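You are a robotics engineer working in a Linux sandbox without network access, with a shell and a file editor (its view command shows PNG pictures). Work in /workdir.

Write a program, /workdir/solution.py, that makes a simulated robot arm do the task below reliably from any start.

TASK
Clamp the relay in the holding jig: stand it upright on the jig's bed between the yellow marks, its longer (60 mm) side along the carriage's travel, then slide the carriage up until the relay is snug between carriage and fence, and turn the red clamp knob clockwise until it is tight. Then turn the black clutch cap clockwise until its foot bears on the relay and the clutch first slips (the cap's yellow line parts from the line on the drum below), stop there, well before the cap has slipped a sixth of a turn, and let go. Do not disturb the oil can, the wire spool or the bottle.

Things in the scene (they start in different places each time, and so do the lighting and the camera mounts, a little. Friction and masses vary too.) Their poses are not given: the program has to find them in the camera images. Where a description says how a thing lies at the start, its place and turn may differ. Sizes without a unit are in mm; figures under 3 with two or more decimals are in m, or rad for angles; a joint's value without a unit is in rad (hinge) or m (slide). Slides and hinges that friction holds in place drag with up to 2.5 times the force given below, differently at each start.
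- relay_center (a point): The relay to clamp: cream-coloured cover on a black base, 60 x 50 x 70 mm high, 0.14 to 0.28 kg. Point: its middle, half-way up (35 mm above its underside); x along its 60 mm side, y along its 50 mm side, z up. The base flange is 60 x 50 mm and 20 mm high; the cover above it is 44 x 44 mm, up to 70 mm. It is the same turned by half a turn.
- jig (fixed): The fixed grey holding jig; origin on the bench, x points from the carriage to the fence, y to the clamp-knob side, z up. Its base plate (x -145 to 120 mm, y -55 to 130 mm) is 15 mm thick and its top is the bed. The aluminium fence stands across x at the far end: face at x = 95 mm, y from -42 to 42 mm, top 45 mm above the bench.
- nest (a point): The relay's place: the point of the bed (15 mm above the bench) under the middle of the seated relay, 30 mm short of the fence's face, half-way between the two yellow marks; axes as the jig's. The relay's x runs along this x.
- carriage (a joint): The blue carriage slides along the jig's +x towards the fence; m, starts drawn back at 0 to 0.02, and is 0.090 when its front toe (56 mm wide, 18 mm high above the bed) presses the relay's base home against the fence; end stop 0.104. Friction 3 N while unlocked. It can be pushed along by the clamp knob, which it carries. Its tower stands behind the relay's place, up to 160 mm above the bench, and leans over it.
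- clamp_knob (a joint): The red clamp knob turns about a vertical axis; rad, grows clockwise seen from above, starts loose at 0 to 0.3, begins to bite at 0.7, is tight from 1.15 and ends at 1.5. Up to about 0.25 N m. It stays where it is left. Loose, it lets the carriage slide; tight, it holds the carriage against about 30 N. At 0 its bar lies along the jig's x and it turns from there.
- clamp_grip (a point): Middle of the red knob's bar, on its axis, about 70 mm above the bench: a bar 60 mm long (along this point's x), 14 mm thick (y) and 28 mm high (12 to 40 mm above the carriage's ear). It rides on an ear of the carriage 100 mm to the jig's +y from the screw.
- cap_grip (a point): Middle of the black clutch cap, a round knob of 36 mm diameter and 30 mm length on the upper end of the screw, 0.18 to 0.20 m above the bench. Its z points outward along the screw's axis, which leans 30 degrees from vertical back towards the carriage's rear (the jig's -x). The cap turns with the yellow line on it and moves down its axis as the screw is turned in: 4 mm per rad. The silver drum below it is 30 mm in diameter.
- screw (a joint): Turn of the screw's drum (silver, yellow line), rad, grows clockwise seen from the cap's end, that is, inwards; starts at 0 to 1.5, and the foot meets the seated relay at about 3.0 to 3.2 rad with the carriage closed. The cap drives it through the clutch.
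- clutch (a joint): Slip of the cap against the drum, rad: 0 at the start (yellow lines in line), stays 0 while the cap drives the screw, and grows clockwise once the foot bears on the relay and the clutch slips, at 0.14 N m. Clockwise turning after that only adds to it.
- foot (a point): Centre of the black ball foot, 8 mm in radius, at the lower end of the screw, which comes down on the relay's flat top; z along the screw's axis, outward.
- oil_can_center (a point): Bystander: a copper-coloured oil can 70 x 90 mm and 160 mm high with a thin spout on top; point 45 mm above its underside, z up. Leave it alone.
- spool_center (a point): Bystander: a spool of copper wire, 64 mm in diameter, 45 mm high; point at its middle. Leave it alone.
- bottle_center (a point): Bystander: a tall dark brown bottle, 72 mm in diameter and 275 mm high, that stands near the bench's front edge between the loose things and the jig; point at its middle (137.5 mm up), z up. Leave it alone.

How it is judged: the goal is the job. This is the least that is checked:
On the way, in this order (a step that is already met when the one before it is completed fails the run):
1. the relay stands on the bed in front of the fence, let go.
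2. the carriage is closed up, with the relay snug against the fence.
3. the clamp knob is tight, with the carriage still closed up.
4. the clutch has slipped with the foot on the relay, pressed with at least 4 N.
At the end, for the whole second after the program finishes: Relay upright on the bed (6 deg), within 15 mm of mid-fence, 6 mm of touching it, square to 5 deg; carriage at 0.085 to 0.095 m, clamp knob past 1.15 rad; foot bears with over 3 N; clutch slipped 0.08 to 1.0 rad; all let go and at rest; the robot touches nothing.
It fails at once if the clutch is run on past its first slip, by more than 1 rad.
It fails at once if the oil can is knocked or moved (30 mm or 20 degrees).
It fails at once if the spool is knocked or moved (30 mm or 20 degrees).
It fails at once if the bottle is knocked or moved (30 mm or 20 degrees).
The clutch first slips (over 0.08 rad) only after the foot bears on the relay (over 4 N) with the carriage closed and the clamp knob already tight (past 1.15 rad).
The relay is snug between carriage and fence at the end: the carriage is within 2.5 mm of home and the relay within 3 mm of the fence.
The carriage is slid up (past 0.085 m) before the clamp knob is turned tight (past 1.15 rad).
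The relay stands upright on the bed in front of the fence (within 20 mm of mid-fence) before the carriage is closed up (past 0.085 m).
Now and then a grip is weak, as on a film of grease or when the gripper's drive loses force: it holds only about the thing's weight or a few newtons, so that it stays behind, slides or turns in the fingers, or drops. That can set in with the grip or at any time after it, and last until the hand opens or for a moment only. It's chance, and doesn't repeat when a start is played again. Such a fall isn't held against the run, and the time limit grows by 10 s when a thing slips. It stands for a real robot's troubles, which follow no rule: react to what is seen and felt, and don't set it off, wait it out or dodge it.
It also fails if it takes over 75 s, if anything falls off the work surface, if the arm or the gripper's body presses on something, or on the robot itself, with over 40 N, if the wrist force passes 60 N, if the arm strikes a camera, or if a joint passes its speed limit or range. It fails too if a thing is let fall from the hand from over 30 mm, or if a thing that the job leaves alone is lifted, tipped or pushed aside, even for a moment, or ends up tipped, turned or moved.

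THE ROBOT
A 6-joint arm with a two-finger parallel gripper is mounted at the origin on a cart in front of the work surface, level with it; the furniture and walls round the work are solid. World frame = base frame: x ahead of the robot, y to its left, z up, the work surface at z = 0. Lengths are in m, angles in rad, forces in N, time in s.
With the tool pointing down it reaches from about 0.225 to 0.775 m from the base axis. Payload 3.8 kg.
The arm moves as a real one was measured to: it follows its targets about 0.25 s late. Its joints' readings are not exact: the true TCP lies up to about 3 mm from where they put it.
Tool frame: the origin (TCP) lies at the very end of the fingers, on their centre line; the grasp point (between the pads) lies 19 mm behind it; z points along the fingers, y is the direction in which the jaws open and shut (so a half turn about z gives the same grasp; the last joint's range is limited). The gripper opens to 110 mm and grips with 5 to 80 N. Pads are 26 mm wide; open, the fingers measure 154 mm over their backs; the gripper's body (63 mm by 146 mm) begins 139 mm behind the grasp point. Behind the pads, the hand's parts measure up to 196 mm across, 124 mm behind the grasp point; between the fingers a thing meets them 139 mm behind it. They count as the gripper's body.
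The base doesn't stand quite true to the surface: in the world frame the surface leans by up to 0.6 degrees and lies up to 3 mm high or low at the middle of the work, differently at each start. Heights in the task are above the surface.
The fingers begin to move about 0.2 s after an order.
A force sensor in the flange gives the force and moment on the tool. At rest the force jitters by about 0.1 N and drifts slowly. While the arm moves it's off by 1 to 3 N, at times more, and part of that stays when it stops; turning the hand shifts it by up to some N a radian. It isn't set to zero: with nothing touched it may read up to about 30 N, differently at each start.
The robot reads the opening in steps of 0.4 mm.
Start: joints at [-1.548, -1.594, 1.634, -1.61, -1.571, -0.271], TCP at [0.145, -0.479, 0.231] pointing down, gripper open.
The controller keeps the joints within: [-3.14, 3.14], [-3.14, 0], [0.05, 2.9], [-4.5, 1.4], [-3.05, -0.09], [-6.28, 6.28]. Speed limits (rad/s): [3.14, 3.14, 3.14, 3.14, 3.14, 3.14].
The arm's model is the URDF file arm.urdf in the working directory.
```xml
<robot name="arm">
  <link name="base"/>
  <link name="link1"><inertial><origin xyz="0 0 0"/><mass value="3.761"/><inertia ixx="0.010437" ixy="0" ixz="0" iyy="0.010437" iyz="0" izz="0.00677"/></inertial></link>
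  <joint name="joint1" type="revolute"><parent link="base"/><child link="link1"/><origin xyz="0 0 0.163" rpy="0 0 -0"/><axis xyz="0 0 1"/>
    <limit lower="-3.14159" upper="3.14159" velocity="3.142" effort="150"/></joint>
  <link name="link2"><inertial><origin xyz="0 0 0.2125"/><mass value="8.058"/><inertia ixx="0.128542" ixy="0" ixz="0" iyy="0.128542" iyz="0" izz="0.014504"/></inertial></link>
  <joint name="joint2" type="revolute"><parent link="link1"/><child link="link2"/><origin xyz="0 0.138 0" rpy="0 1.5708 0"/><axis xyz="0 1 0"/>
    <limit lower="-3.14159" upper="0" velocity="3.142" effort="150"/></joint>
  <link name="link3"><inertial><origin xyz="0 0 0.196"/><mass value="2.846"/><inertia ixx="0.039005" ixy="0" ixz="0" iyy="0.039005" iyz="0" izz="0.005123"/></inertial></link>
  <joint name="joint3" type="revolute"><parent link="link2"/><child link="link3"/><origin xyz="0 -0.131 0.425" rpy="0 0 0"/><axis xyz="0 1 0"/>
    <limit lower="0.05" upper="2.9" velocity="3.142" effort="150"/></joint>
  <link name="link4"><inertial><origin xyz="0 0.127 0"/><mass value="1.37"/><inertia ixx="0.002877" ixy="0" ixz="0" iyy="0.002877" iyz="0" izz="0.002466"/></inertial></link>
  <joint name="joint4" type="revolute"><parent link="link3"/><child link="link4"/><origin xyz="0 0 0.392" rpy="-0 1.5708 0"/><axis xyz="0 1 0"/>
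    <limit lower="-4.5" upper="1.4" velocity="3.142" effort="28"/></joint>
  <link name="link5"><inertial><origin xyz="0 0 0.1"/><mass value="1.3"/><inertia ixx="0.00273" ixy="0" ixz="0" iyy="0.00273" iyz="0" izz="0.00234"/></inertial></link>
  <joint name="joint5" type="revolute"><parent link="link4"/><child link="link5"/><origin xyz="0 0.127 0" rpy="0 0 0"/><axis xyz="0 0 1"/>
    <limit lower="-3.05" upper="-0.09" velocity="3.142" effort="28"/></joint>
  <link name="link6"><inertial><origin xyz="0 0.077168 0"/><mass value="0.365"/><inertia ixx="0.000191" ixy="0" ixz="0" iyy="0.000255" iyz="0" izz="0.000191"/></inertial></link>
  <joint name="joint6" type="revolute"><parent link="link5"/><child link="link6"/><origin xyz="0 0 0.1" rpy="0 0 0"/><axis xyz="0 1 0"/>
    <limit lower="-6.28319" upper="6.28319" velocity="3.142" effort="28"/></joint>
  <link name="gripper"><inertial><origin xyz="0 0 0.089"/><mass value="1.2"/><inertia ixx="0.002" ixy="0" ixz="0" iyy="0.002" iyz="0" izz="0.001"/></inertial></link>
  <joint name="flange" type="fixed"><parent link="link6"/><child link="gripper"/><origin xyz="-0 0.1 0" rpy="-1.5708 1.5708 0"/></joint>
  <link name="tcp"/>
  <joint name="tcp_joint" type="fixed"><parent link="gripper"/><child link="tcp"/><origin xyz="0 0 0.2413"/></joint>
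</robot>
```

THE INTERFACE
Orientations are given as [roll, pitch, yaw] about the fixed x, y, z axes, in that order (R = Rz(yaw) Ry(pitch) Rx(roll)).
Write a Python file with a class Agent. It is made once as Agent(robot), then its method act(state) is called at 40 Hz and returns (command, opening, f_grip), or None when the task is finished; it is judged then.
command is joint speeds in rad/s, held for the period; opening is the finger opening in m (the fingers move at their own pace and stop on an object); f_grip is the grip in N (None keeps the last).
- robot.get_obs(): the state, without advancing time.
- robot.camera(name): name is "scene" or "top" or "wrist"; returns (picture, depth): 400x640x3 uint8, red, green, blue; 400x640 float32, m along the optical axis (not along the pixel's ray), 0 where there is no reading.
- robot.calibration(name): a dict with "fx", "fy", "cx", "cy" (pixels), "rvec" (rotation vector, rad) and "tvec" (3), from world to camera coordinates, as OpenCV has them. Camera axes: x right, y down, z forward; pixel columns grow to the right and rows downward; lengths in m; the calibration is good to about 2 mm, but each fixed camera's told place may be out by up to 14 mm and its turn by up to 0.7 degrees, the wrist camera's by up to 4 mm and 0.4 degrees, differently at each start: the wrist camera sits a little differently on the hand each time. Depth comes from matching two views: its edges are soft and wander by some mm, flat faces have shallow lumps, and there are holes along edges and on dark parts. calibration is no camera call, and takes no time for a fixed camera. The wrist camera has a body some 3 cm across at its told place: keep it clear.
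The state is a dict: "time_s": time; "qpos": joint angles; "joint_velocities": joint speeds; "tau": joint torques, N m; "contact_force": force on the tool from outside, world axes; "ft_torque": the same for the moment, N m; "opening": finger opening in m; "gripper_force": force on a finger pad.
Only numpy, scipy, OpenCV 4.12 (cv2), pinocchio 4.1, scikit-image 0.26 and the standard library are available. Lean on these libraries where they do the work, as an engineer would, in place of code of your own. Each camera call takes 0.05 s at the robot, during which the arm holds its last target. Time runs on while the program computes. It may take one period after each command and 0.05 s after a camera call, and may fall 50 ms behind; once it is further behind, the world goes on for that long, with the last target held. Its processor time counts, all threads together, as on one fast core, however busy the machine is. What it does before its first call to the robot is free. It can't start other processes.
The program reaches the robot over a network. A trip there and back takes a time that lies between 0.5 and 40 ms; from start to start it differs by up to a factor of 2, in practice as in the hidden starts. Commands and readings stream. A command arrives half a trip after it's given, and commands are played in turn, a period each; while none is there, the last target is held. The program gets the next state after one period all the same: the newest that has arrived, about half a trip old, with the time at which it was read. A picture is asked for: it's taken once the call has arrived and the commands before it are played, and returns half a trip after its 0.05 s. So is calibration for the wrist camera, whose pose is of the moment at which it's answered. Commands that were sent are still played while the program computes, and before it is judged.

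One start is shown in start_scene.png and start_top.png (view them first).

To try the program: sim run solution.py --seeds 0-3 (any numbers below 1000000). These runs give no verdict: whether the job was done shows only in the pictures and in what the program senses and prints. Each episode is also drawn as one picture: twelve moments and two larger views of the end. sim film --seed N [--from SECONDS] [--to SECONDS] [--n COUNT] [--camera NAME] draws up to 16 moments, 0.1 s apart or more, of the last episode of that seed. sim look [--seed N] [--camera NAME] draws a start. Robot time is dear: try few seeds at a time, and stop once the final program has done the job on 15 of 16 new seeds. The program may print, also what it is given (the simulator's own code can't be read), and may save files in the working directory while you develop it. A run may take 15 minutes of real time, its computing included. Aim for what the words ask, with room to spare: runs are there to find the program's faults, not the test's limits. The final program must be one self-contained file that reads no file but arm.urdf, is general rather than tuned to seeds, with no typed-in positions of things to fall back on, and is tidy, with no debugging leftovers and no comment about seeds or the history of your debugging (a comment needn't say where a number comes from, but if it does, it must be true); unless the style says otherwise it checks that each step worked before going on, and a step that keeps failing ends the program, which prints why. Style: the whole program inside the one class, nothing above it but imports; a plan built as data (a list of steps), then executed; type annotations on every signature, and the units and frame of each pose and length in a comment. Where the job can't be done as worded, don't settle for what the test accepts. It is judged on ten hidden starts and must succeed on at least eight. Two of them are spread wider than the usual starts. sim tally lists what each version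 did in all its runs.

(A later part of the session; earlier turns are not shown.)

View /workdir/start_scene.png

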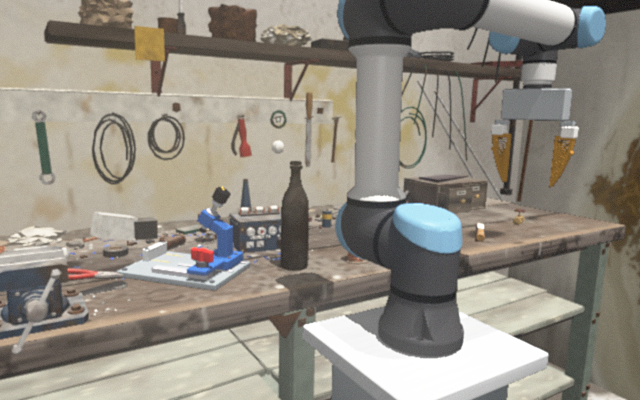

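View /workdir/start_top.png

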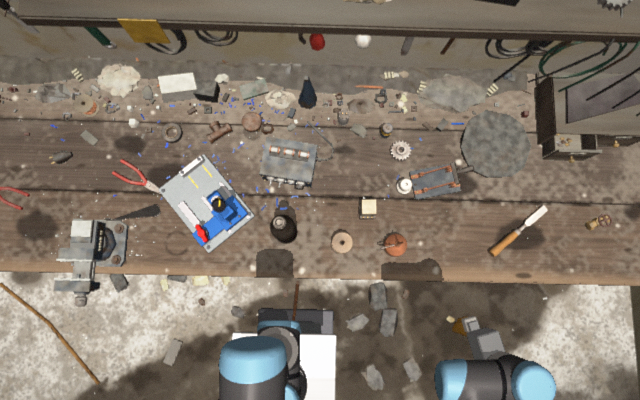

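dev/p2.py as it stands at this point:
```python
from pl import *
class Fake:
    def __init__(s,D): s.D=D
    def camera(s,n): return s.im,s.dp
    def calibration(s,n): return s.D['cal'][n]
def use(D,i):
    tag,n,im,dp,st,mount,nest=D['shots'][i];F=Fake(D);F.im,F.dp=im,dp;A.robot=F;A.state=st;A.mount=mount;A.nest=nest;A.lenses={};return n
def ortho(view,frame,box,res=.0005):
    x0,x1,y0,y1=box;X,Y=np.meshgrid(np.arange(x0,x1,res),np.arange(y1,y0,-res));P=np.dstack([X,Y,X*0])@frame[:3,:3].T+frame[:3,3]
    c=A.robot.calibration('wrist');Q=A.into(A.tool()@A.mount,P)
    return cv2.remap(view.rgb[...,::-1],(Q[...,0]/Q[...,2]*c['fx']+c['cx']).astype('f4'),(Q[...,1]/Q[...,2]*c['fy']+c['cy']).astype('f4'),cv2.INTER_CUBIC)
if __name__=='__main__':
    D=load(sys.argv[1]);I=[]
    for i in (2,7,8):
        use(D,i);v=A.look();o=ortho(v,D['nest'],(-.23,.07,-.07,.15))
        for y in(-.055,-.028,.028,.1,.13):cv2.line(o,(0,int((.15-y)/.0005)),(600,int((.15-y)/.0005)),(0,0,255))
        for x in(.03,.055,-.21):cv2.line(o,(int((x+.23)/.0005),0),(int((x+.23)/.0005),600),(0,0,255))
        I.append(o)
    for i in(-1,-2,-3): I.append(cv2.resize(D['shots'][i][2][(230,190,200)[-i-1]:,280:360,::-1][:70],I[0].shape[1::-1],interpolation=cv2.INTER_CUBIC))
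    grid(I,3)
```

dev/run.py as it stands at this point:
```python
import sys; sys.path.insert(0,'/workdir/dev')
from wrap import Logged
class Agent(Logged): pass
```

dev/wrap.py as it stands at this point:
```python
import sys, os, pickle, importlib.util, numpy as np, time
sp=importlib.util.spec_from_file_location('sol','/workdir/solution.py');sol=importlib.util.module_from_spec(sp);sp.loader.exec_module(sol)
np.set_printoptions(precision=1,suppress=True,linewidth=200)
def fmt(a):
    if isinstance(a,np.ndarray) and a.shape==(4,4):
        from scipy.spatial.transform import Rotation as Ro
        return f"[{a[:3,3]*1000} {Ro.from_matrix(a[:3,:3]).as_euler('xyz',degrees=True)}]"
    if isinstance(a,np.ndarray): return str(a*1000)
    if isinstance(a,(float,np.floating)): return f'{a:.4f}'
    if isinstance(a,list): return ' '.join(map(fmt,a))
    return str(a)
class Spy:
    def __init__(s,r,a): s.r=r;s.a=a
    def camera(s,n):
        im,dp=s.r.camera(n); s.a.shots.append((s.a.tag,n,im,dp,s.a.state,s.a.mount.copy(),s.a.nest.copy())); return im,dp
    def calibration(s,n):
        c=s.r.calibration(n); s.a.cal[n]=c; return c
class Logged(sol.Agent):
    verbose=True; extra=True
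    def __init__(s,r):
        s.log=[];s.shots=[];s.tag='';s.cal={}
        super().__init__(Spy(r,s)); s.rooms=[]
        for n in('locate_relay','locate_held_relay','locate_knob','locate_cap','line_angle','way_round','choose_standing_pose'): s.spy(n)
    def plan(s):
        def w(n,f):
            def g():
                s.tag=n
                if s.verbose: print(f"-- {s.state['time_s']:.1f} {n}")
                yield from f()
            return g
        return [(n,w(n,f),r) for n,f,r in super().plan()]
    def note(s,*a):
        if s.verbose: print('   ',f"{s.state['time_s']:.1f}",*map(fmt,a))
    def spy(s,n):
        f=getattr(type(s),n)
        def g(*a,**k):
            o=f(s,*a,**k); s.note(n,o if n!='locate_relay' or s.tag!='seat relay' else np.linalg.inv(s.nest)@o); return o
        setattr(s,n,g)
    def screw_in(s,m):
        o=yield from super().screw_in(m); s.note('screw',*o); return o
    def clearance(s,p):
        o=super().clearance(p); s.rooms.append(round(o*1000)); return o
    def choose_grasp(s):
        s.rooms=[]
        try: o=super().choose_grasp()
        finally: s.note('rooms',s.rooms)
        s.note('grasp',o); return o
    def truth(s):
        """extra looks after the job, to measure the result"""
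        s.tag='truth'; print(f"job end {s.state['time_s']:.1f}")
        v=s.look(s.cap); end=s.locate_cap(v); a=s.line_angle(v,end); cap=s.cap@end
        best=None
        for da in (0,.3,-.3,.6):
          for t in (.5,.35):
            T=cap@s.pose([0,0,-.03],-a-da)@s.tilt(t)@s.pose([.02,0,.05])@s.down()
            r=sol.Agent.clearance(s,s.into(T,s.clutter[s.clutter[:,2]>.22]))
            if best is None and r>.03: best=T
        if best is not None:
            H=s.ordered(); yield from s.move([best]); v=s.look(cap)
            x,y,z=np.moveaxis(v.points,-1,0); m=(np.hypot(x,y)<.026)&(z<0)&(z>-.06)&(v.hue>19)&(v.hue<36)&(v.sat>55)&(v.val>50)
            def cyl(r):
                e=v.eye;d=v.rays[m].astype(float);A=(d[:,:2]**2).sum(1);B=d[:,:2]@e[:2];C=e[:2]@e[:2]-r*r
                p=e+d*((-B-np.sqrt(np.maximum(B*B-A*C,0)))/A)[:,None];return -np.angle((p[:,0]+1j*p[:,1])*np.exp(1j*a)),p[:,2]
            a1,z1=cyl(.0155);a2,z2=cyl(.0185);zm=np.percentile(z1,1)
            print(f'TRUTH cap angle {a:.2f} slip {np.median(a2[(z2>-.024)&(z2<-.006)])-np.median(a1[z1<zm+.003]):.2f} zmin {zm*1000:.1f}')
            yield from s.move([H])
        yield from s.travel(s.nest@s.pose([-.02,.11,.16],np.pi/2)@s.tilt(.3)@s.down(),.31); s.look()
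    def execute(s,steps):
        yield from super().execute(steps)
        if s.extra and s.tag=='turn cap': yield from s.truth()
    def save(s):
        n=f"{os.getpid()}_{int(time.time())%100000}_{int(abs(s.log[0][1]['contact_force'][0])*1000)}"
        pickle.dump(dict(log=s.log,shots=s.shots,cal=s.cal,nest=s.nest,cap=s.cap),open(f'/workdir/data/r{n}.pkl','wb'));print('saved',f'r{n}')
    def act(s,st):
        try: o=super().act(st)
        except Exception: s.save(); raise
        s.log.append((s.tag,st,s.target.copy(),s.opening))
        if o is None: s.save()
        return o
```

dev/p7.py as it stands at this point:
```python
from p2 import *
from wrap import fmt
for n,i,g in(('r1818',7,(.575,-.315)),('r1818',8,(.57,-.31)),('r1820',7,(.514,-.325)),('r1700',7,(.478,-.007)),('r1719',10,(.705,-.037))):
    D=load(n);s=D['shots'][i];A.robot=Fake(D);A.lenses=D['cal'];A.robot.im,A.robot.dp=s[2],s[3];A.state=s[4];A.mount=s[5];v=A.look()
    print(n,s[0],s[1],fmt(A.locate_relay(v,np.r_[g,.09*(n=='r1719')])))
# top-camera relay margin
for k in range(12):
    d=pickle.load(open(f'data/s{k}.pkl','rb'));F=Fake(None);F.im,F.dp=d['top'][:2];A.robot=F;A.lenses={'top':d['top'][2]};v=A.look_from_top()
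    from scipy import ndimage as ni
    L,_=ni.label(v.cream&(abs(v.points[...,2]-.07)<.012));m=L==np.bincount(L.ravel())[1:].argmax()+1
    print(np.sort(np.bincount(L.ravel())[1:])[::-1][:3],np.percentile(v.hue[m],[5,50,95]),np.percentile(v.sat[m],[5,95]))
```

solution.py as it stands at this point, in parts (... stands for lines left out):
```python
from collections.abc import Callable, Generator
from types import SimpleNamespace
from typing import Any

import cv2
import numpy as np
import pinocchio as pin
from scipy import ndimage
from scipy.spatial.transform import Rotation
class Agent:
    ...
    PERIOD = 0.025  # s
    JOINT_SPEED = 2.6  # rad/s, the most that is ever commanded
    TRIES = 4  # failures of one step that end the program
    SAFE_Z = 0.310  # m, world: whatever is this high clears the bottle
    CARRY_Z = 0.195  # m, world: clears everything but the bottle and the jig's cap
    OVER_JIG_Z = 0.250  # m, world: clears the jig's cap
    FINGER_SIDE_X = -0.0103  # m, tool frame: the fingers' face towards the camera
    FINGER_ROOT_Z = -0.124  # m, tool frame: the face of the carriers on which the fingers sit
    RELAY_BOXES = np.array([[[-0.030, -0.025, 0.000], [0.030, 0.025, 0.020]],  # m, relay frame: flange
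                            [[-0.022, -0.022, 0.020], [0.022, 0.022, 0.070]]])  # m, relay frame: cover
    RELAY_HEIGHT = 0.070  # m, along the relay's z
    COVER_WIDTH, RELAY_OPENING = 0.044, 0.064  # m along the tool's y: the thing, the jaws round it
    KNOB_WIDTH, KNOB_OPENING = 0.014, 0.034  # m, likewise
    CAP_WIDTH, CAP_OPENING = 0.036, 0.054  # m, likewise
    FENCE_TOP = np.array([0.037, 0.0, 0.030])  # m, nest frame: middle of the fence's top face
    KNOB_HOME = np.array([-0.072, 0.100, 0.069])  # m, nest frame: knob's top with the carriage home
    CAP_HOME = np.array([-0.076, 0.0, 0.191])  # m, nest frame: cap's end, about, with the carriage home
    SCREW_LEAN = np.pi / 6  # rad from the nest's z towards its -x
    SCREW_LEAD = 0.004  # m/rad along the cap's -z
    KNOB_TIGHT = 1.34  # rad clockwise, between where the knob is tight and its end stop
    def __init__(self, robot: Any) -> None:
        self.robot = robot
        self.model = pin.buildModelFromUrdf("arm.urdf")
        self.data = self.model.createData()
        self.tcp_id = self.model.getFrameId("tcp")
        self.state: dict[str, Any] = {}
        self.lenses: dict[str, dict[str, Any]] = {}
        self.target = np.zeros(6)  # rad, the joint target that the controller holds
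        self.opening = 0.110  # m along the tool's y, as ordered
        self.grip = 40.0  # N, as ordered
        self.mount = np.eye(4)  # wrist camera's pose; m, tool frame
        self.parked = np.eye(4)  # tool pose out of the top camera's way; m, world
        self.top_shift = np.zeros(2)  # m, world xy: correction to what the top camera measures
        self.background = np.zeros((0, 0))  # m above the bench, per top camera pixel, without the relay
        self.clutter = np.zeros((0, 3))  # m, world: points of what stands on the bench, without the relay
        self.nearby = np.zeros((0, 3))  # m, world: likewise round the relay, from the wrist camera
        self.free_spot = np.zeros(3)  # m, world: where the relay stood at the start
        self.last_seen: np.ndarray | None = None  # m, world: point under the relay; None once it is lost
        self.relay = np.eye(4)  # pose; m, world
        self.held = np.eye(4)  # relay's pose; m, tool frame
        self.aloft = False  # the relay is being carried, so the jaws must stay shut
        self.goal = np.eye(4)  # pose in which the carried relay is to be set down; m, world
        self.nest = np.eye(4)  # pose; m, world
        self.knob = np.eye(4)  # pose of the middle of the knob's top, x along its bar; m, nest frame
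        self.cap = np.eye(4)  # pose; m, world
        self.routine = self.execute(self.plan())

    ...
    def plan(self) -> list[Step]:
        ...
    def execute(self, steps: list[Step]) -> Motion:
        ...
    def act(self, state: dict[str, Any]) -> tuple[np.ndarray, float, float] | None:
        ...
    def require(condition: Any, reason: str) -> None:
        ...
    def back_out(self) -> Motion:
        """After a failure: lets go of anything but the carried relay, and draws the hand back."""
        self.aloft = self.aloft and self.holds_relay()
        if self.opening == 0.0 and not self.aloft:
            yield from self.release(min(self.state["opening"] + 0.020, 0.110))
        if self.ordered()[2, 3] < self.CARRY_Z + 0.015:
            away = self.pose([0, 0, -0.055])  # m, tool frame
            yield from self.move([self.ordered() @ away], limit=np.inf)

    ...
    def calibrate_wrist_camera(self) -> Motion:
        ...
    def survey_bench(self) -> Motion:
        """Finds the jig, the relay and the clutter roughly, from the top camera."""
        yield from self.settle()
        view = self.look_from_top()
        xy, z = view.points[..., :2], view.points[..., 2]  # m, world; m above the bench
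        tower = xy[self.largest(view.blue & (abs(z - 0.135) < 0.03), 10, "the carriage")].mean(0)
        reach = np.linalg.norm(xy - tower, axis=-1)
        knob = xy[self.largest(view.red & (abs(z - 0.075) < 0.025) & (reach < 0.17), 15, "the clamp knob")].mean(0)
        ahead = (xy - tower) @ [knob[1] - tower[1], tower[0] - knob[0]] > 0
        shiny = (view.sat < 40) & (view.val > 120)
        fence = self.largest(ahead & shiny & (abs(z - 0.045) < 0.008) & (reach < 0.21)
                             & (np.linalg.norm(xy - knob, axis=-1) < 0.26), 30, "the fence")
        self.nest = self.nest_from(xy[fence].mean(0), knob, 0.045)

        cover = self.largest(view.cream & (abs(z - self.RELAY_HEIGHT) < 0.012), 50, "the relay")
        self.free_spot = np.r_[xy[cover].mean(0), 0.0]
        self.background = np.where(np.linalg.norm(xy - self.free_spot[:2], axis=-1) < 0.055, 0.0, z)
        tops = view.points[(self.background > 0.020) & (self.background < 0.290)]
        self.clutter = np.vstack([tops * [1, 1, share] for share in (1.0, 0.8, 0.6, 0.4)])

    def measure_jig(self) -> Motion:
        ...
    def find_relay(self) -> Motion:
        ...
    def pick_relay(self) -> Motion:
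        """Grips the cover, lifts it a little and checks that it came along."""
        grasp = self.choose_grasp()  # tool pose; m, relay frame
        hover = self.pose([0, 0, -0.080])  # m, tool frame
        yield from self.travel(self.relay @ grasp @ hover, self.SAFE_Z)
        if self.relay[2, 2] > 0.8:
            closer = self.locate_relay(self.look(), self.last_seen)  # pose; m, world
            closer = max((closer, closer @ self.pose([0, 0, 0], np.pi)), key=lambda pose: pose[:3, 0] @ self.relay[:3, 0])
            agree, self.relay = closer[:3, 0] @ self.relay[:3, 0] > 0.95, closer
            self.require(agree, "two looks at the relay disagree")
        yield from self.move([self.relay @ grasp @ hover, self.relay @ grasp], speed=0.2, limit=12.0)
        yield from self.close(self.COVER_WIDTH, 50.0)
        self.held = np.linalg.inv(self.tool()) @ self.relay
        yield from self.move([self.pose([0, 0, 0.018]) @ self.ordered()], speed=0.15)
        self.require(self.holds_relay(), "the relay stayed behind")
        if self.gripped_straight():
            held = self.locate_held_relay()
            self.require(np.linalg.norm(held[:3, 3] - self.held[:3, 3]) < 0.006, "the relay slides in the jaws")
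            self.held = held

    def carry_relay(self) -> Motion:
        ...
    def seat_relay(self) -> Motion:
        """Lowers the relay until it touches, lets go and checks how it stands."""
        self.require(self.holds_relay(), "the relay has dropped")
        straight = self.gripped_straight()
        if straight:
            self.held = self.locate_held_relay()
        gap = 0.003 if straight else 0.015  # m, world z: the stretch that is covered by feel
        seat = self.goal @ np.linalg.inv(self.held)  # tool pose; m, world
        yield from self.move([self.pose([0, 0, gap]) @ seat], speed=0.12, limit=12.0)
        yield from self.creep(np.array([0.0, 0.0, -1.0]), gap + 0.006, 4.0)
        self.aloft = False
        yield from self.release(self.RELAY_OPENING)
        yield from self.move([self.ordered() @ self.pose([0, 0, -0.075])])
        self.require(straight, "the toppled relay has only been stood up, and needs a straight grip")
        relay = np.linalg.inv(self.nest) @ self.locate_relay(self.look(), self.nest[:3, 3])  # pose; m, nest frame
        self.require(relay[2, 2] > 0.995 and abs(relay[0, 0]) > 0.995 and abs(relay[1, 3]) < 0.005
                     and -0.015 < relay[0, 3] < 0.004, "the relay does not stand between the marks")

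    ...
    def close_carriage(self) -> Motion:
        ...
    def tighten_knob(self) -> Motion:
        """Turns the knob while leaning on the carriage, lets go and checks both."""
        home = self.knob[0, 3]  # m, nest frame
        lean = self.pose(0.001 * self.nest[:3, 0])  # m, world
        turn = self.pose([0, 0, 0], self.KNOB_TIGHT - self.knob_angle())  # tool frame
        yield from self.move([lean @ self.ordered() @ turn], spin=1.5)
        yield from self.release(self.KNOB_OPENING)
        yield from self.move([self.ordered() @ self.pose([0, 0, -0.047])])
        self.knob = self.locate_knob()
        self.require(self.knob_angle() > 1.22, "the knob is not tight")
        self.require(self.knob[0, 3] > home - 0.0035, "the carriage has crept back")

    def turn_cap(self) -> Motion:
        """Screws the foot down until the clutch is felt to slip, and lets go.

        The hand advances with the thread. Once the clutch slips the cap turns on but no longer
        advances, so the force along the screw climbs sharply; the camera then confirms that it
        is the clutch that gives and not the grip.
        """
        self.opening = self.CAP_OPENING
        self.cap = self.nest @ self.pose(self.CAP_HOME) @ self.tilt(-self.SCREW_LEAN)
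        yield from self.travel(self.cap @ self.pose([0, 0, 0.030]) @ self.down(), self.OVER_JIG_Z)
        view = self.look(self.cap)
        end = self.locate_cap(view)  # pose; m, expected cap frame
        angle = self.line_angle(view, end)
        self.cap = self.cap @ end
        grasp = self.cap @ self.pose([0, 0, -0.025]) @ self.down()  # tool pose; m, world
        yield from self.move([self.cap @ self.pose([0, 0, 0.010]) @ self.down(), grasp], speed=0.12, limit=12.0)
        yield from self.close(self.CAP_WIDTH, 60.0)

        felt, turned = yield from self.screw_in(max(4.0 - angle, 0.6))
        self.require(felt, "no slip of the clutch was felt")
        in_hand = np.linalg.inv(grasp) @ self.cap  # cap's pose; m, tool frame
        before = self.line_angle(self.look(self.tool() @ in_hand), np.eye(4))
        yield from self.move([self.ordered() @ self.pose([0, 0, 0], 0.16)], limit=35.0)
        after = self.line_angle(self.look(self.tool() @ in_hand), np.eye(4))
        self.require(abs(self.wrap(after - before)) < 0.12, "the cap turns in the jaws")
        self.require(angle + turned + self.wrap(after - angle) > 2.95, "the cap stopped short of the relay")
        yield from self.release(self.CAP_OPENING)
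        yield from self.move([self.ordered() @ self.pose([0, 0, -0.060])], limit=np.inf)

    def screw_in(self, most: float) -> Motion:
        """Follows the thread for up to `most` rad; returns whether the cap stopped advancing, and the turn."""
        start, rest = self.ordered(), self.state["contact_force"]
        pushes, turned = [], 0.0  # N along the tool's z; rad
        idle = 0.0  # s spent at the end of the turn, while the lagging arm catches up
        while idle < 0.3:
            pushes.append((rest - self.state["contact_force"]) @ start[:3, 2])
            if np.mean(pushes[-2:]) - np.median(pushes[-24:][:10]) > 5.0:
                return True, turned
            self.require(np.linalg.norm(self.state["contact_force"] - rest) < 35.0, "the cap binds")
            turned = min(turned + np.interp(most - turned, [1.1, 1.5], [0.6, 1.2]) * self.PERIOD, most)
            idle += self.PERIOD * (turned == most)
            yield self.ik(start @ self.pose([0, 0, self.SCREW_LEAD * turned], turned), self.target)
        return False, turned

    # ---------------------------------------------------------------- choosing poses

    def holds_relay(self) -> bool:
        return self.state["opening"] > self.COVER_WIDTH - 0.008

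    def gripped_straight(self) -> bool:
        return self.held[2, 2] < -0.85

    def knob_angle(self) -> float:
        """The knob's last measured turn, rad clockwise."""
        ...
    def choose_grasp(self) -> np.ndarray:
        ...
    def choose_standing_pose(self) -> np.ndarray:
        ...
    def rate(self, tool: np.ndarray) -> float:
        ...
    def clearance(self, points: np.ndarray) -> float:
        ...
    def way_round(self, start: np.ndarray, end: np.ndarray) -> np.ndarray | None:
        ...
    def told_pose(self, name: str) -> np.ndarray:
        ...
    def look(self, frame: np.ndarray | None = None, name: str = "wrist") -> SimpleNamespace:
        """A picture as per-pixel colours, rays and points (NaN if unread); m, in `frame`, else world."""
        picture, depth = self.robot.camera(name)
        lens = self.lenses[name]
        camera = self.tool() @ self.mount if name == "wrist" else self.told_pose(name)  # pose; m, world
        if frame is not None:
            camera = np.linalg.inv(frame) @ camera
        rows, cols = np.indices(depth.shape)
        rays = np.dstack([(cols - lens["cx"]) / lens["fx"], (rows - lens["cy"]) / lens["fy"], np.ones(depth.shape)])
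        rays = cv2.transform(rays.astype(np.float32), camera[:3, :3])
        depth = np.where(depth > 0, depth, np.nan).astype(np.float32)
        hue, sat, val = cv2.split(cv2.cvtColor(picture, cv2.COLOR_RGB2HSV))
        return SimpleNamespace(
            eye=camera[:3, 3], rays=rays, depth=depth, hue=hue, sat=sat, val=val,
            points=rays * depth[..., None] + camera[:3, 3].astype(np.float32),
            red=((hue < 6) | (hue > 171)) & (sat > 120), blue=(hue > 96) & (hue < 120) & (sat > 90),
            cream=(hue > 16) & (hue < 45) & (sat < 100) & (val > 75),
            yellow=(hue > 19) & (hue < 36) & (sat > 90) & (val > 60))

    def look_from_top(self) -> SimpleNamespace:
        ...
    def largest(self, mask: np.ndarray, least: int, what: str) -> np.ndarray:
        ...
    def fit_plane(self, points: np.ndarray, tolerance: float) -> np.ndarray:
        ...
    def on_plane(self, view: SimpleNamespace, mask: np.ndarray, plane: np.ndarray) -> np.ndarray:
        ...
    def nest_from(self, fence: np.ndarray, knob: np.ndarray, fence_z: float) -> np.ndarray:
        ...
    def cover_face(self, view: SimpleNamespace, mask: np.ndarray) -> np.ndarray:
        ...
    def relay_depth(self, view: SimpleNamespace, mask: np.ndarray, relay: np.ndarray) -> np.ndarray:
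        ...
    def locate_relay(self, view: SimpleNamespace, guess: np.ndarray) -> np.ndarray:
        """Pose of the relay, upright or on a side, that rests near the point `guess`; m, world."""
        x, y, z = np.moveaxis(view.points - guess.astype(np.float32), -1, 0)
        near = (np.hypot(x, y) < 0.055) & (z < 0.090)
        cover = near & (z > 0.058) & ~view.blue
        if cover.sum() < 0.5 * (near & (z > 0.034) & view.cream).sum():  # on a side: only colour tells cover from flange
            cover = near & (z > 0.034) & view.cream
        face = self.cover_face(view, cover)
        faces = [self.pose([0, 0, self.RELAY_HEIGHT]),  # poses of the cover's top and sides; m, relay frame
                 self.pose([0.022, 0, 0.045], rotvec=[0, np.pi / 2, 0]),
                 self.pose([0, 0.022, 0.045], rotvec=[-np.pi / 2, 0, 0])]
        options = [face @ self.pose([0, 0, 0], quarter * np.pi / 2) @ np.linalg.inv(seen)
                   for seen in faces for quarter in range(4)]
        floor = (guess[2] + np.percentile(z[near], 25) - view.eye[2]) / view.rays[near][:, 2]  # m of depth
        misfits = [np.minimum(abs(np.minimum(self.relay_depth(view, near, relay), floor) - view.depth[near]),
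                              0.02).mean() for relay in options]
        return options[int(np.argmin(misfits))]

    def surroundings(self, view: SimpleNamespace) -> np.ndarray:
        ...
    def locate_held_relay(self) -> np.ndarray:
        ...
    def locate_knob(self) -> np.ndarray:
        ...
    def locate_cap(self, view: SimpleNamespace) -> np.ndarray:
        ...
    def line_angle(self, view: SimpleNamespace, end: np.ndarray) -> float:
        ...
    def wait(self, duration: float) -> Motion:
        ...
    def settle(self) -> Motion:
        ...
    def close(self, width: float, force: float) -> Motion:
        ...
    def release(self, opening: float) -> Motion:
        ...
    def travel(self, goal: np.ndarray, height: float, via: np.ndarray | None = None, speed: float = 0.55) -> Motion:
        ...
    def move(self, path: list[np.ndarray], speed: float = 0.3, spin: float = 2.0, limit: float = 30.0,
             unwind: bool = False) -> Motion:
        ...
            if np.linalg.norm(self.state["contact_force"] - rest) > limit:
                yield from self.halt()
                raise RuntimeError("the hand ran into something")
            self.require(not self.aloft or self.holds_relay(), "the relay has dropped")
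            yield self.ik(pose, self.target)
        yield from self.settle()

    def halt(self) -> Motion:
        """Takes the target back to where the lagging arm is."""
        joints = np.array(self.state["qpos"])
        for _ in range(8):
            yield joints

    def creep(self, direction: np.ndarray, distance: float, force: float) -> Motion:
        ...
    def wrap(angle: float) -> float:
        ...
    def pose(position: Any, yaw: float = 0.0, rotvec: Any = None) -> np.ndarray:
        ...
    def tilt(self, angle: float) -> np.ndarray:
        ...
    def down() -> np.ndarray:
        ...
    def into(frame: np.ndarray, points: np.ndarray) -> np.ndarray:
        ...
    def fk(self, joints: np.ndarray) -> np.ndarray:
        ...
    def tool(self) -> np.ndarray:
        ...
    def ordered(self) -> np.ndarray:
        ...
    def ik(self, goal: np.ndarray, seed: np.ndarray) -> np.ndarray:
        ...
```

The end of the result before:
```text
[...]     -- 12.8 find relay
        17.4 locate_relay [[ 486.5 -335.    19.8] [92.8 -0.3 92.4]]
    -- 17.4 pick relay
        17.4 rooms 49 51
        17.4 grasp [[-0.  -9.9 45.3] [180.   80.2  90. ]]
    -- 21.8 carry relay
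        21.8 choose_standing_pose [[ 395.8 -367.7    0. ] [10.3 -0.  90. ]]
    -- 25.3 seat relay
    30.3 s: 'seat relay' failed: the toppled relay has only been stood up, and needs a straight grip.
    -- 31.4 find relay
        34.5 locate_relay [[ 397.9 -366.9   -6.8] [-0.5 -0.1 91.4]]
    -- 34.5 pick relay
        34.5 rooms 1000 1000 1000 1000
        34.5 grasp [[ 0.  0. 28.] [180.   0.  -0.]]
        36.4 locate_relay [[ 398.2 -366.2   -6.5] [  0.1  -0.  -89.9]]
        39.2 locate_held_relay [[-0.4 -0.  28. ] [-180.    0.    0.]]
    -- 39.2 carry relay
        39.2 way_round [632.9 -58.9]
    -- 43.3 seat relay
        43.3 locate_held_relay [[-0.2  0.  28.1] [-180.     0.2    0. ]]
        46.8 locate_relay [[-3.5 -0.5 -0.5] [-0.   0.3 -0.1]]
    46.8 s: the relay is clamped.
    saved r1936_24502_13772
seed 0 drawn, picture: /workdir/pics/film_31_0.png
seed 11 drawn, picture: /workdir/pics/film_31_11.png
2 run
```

```bash
cd /workdir; python - <<'E'
s=open('solution.py').read()
def R(a,b):
    global s
    assert s.count(a)==1,a
    s=s.replace(a,b)
def B(a,b,new):
    global s
    i=s.index(a);j=s.index(b,i);s=s[:i]+new+s[j:]
R("from types import","from contextlib import suppress\nfrom types import")
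R('''        self.routine =''','''        self.slips_felt = 0  # how often the clutch has been run into its slip
        self.routine =''')
B("        self.aloft = self.aloft and self.holds_relay()","    # ------",'''        carrying, self.aloft = self.aloft and self.holds_relay(), False
        if self.opening == 0.0 and not carrying:
            yield from self.release(min(self.state["opening"] + 0.020, 0.110))
        if self.ordered()[2, 3] < self.CARRY_Z + 0.015:
            with suppress(RuntimeError):  # out of reach: the next step starts by rising anyway
                yield from self.draw_back(0.055)
        self.aloft = carrying and self.holds_relay()

''')
R('''        tower = xy[self.largest(view.blue & (abs(z - 0.135) < 0.03), 10, "the carriage")].mean(0)
        reach = np.linalg.norm(xy - tower, axis=-1)
        knob = xy[self.largest(view.red & (abs(z - 0.075) < 0.025) & (reach < 0.17), 15, "the clamp knob")].mean(0)
''','''        carriage = ndimage.binary_dilation(self.largest(view.blue & (z > 0.02), 100, "the carriage"), iterations=8)
        tower = xy[self.largest(carriage & (z > 0.11) & (z < 0.23), 30, "the tower")].mean(0)  # m, world
        reach = np.linalg.norm(xy - tower, axis=-1)  # m, world xy
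        bar = self.largest(view.red & (abs(z - 0.075) < 0.025) & (reach < 0.17), 15, "the clamp knob")
        knob = xy[bar].mean(0)  # m, world
''')
R("(reach < 0.21)","(reach < 0.23)")
R("cream=(hue > 16)","cream=(hue > 15)")
B("            closer = max((closer","        yield from self.move([self.relay @ grasp @ hover, self",'''            match = closer[:3, 0] @ self.relay[:3, 0]
            self.require(abs(match) > 0.95, "two looks at the relay disagree")
            self.relay = closer @ self.pose([0, 0, 0], 0.0 if match > 0 else np.pi)
''')
R("yield from self.move([self.ordered() @ self.pose([0, 0, -0.075])])","yield from self.draw_back(0.075)")
R("yield from self.move([self.ordered() @ self.pose([0, 0, -0.047])])","yield from self.draw_back(0.047)")
R('''    def halt(self)''','''    def draw_back(self, distance: float) -> Motion:
        """Withdraws the hand by `distance` (m along the tool's -z)."""
        yield from self.move([self.ordered() @ self.pose([0, 0, -distance])], limit=np.inf)

    def halt(self)''')
R('''        self.opening = self.CAP_OPENING
''','''        self.require(self.slips_felt < 2, "another try could run the clutch on too far")
        self.opening = self.CAP_OPENING
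''')
B("        felt, turned = yield","    # ------",'''        turned = yield from self.screw_in(max(4.0 - angle, 0.6))
        in_hand = np.linalg.inv(grasp) @ self.cap  # cap's pose; m, tool frame
        before = self.line_angle(self.look(self.tool() @ in_hand), np.eye(4))
        self.require(angle + turned + self.wrap(before - angle) > 3.2, "the cap stopped short of the relay")
        self.slips_felt += 1
        yield from self.move([self.ordered() @ self.pose([0, 0, 0], 0.17)], limit=35.0)
        after = self.line_angle(self.look(self.tool() @ in_hand), np.eye(4))
        self.require(abs(self.wrap(after - before)) < 0.09, "the cap turns in the jaws")
        yield from self.release(self.CAP_OPENING)
        yield from self.draw_back(0.060)

    def screw_in(self, most: float) -> Motion:
        """Follows the thread, by `most` rad at the most, until the cap stops advancing; returns the turn."""
        start, rest = self.ordered(), self.state["contact_force"]  # pose, m, and N; world
        pushes: list[float] = []  # N along the tool's z
        turned, idle = 0.0, 0.0  # rad; s spent at the end of the turn while the lagging arm catches up
        while True:
            pushes.append((rest - self.state["contact_force"]) @ start[:3, 2])
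            running = np.median(pushes[-24:][:10])  # N, the push about half a second ago
            if np.mean(pushes[-2:]) - running > 5.0:
                break
            self.require(idle < 0.3, "no slip of the clutch was felt")
            self.require(np.linalg.norm(self.state["contact_force"] - rest) < 35.0, "the cap binds")
            turned = min(turned + np.interp(most - turned, [1.1, 1.5], [0.6, 1.2]) * self.PERIOD, most)
            idle += self.PERIOD * (turned == most)
            yield self.ik(start @ self.pose([0, 0, self.SCREW_LEAD * turned], turned), self.target)
        yield from self.wait(0.35)
        self.require((rest - self.state["contact_force"]) @ start[:3, 2] - running > 5.0, "the cap's stop did not hold")
        return turned

''')
B("        x, y, z = np.moveaxis(view.points - guess","        faces = [",'''        x, y, z = np.moveaxis(view.points - guess.astype(np.float32), -1, 0)  # m from the guess, world axes
        near = (np.hypot(x, y) < 0.055) & (z < 0.090)
        self.require(near.sum() > 500, "the relay is not in view")
        support = np.clip(np.percentile(z[near], 25), -0.012, 0.012)  # m, world z from the guess
        top = near & (z > support + 0.062) & ~view.blue
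        side = near & (z > support + 0.034) & view.cream  # lying, only colour tells the cover from the flange
        face = self.cover_face(view, top if top.sum() > 0.4 * side.sum() else side)  # pose; m, world
''')
R("(guess[2] + np.percentile(z[near], 25) - view.eye[2])","(guess[2] + support - view.eye[2])")
open('solution.py','w').write(s)
w=open('dev/wrap.py').read()
w=w.replace("s.note('screw',*o)","s.note('screw',o)").replace("        yield from s.travel(s.nest@s.pose([-.02,.11,.16],np.pi/2)@s.tilt(.3)@s.down(),.31); s.look()\n","").replace("            yield from s.move([H])\n","")
open('dev/wrap.py','w').write(w)
E
cat > dev/p8.py <<'E'
from p2 import *
from wrap import fmt
for k in range(12):
    d=pickle.load(open(f'data/s{k}.pkl','rb'));F=Fake(None);F.im,F.dp=d['top'][:2];A.robot=F;A.lenses={'top':d['top'][2]};A.state=d['st'];A.target=d['st']['qpos']
    from scipy import ndimage as ni
    out=[];o=sol.Agent.largest
    def L(m,l,w):
        out.append((w,np.sort(np.bincount(ni.label(m)[0].ravel())[1:])[::-1][:2].tolist()));return o(A,m,l,w)
    A.largest=L;list(A.survey_bench());print(fmt(A.nest),out)
del A.largest
for n,i,g in(('r1818',7,(.575,-.315)),('r1820',7,(.514,-.325)),('r1700',7,(.478,-.007)),('r1719',10,(.705,-.037)),('r1583',3,(.578,-.2)),('r1583',4,(.578,-.2))):
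    D=load(n);s=D['shots'][i];A.robot=Fake(D);A.lenses=D['cal'];A.robot.im,A.robot.dp=s[2],s[3];A.state=s[4];A.mount=s[5];v=A.look()
    print(n,s[0],s[1],fmt(A.locate_relay(v,np.r_[g,.09*(n=='r1719')])))
E
python dev/p8.py; awk 'length>120{print FILENAME": "FNR}' solution.py; sim run dev/run.py --seeds 1,3,12,13 | grep -vE "^    --|locate_held|way_round|grasp"
```

```text
[[644. 185.  15.] [ 0.   0.  17.6]] [('the carriage', [785, 65]), ('the tower', [182, 3]), ('the clamp knob', [115]), ('the fence', [92, 8]), ('the relay', [169, 21])]
[[608.1 205.5  15. ] [ 0.   0.  22.4]] [('the carriage', [765, 51]), ('the tower', [229, 1]), ('the clamp knob', [107, 1]), ('the fence', [84, 5]), ('the relay', [155, 35])]
[[609.6 184.5  15. ] [ 0.   0.  34.6]] [('the carriage', [777, 71]), ('the tower', [228]), ('the clamp knob', [96]), ('the fence', [80, 12]), ('the relay', [168, 15])]
[[642.6 254.1  15. ] [ 0.   0.  42.9]] [('the carriage', [815, 77]), ('the tower', [163, 1]), ('the clamp knob', [115]), ('the fence', [82, 7]), ('the relay', [175, 61])]
[[587.7 218.5  15. ] [ 0.   0.  22.2]] [('the carriage', [866, 53]), ('the tower', [359]), ('the clamp knob', [109]), ('the fence', [90, 4]), ('the relay', [182, 40])]
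[[624.7 194.7  15. ] [ 0.   0.  25.2]] [('the carriage', [757, 59]), ('the tower', [222, 1]), ('the clamp knob', [101]), ('the fence', [83, 5]), ('the relay', [178, 31])]
[[607.7 199.6  15. ] [ 0.   0.  28.8]] [('the carriage', [723, 62]), ('the tower', [150, 1]), ('the clamp knob', [101]), ('the fence', [67, 3]), ('the relay', [174, 20])]
[[632.5 278.2  15. ] [ 0.   0.  25.2]] [('the carriage', [937, 54]), ('the tower', [374]), ('the clamp knob', [114]), ('the fence', [97, 2]), ('the relay', [197, 12])]
[[607.5 293.1  15. ] [ 0.   0.  39.4]] [('the carriage', [819, 66]), ('the tower', [233]), ('the clamp knob', [106]), ('the fence', [86, 5]), ('the relay', [171, 31])]
[[586.6 183.1  15. ] [ 0.   0.  23.3]] [('the carriage', [806, 50]), ('the tower', [314]), ('the clamp knob', [96]), ('the fence', [87, 2]), ('the relay', [164, 41])]
[[665.2 252.7  15. ] [ 0.   0.  39.2]] [('the carriage', [830, 70]), ('the tower', [189]), ('the clamp knob', [98]), ('the fence', [83, 4]), ('the relay', [184, 30])]
[[564.  170.5  15. ] [ 0.   0.  20.8]] [('the carriage', [738, 82]), ('the tower', [76, 50]), ('the clamp knob', [108]), ('the fence', [100, 3]), ('the relay', [173, 22])]
r1818 find relay wrist [[ 564.8 -276.    23.7] [93.8 -0.   8.6]]
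r1820 find relay wrist [[ 489.8 -325.5   20.2] [93.3 -0.1 88.6]]
r1700 find relay wrist [[494.7 -29.1  24. ] [  92.9   -0.3 -142.1]]
r1719 find relay wrist [[705.2 -37.6  88. ] [-0.2 -0.2 19.1]]
r1583 find relay wrist [[ 577.9 -205.9    0.7] [  -0.8   -0.4 -154.9]]
r1583 pick relay wrist [[ 578.8 -207.2    0.6] [ 0.3  0.5 23.6]]
seed 1: ran (41.79 s)
  peaks (forces smoothed over 0.04 s; joint_speed as a share of its limit): {'wrist_N': 24.92, 'joint_speed': 0.65}
  printed:
        5.2 locate_relay [[ 560.4 -159.7   -4.3] [ 0.3 -0.3 40.8]]
        5.2 rooms 63 41 63 41
        7.3 locate_relay [[ 560.4 -161.3   -3.9] [ 0.6  0.5 39.1]]
        16.9 locate_relay [[-3.5  0.1  0.1] [ 0.2 -0.1 -0.2]]
        19.1 locate_knob [[-152.2  100.8   68.6] [  0.    0.  -16.8]]
        24.7 locate_knob [[-71.   99.6  68.7] [  0.   0. -17.]]
        28.2 locate_knob [[-72.5  99.1  68.5] [  0.    0.  -75.4]]
        30.8 locate_cap [[-0.7 -0.9 -1.5] [0. 0. 0.]]
        30.8 line_angle 1.4342
        35.9 screw 2.2959
        35.9 line_angle 1.4144
        37.0 line_angle 1.4425
    38.5 s: the relay is clamped.
    job end 38.5
        38.5 locate_cap [[-0.4  0.1 -8. ] [0. 0. 0.]]
        38.5 line_angle 3.7158
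    TRUTH cap angle 3.72 slip 0.33 zmin -34.8
    saved r2007_24644_2677
seed 3: ran (41.95 s)
  peaks (forces smoothed over 0.04 s; joint_speed as a share of its limit): {'wrist_N': 27.66, 'joint_speed': 0.65}
  printed:
        5.0 locate_relay [[ 486.4 -193.2   -6.7] [ 1.  -1.   4.6]]
        5.0 rooms 64 59 64 59
        6.8 locate_relay [[ 485.7 -194.8   -5.9] [ 0.4 -0.3  4.6]]
        16.7 locate_relay [[-3.   0.2  0.5] [-0.  -0.  -0.6]]
        18.8 locate_knob [[-142.6  100.2   68.9] [ 0.   0.  -5.3]]
        24.2 locate_knob [[-71.3  99.4  68.9] [ 0.   0.  -5.4]]
        27.9 locate_knob [[-72.5  98.4  68.6] [  0.    0.  -76.4]]
        30.6 locate_cap [[-0.5 -0.8  2.8] [0. 0. 0.]]
        30.6 line_angle 0.4784
        36.2 screw 3.0888
        36.2 line_angle 0.4554
        37.3 line_angle 0.4611
    38.8 s: the relay is clamped.
    job end 38.8
        38.8 locate_cap [[ -0.5  -0.5 -11.5] [0. 0. 0.]]
        38.8 line_angle 3.6586
    TRUTH cap angle 3.66 slip 0.39 zmin -36.2
    saved r2005_24641_8307
seed 12: ran (43.58 s)
  peaks (forces smoothed over 0.04 s; joint_speed as a share of its limit): {'wrist_N': 28.91, 'joint_speed': 0.64}
  printed:
        5.9 locate_relay [[ 427.3 -242.3    0.3] [  -0.1    0.6 -112.1]]
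        5.9 rooms 31 33 31 33
        8.4 locate_relay [[ 427.7 -245.3   -0.1] [   0.8    0.3 -113.4]]
        18.8 locate_relay [[-3.1  0.3 -0.8] [-0.1 -0.  -0.2]]
        21.0 locate_knob [[-142.3  100.4   67.3] [  0.    0.  -17.3]]
        26.5 locate_knob [[-70.1  99.1  67.1] [  0.    0.  -17.8]]
        29.9 locate_knob [[-71.7  98.3  67.1] [  0.    0.  -76.6]]
        32.5 locate_cap [[-0.9 -0.4 -1.9] [0. 0. 0.]]
        32.5 line_angle 1.2851
        37.6 screw 2.3854
        37.6 line_angle 1.2928
        38.7 line_angle 1.3063
    40.2 s: the relay is clamped.
    job end 40.2
        40.2 locate_cap [[-0.8 -1.1 -8.5] [0. 0. 0.]]
        40.2 line_angle 3.7146
    TRUTH cap angle 3.71 slip 0.35 zmin -37.0
    saved r2006_24644_7061
seed 13: ran (42.02 s)
  peaks (forces smoothed over 0.04 s; joint_speed as a share of its limit): {'wrist_N': 28.19, 'joint_speed': 0.65}
  printed:
        5.5 locate_relay [[ 660.5 -291.1   -6.7] [   0.3   -0.2 -141. ]]
        5.5 rooms 35 21 35 21
        7.7 locate_relay [[ 659.9 -289.7   -5.4] [ 0.1 -0.2 38.5]]
        17.3 locate_relay [[-3.  -0.8  0.3] [-0.2  0.1 -1.1]]
        19.5 locate_knob [[-148.7  101.7   70.1] [  0.    0.  -16.7]]
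        24.5 locate_knob [[-72.8 100.7  69.9] [  0.    0.  -16.9]]
        28.0 locate_knob [[-75.2 100.2  69.4] [  0.    0.  -75.6]]
        30.6 locate_cap [[-1.   0.   2.3] [0. 0. 0.]]
        30.6 line_angle 0.7916
        36.2 screw 2.9322
        36.2 line_angle 0.7949
        37.3 line_angle 0.7842
    38.9 s: the relay is clamped.
    job end 38.9
        38.9 locate_cap [[ -0.9   0.5 -10.5] [0. 0. 0.]]
        38.9 line_angle 3.7333
    TRUTH cap angle 3.73 slip 0.29 zmin -35.3
    saved r2008_24648_4309
seed 1 drawn, picture: /workdir/pics/film_35_1.png
seed 3 drawn, picture: /workdir/pics/film_35_3.png
seed 12 drawn, picture: /workdir/pics/film_35_12.png
seed 13 drawn, picture: /workdir/pics/film_35_13.png
4 run
```

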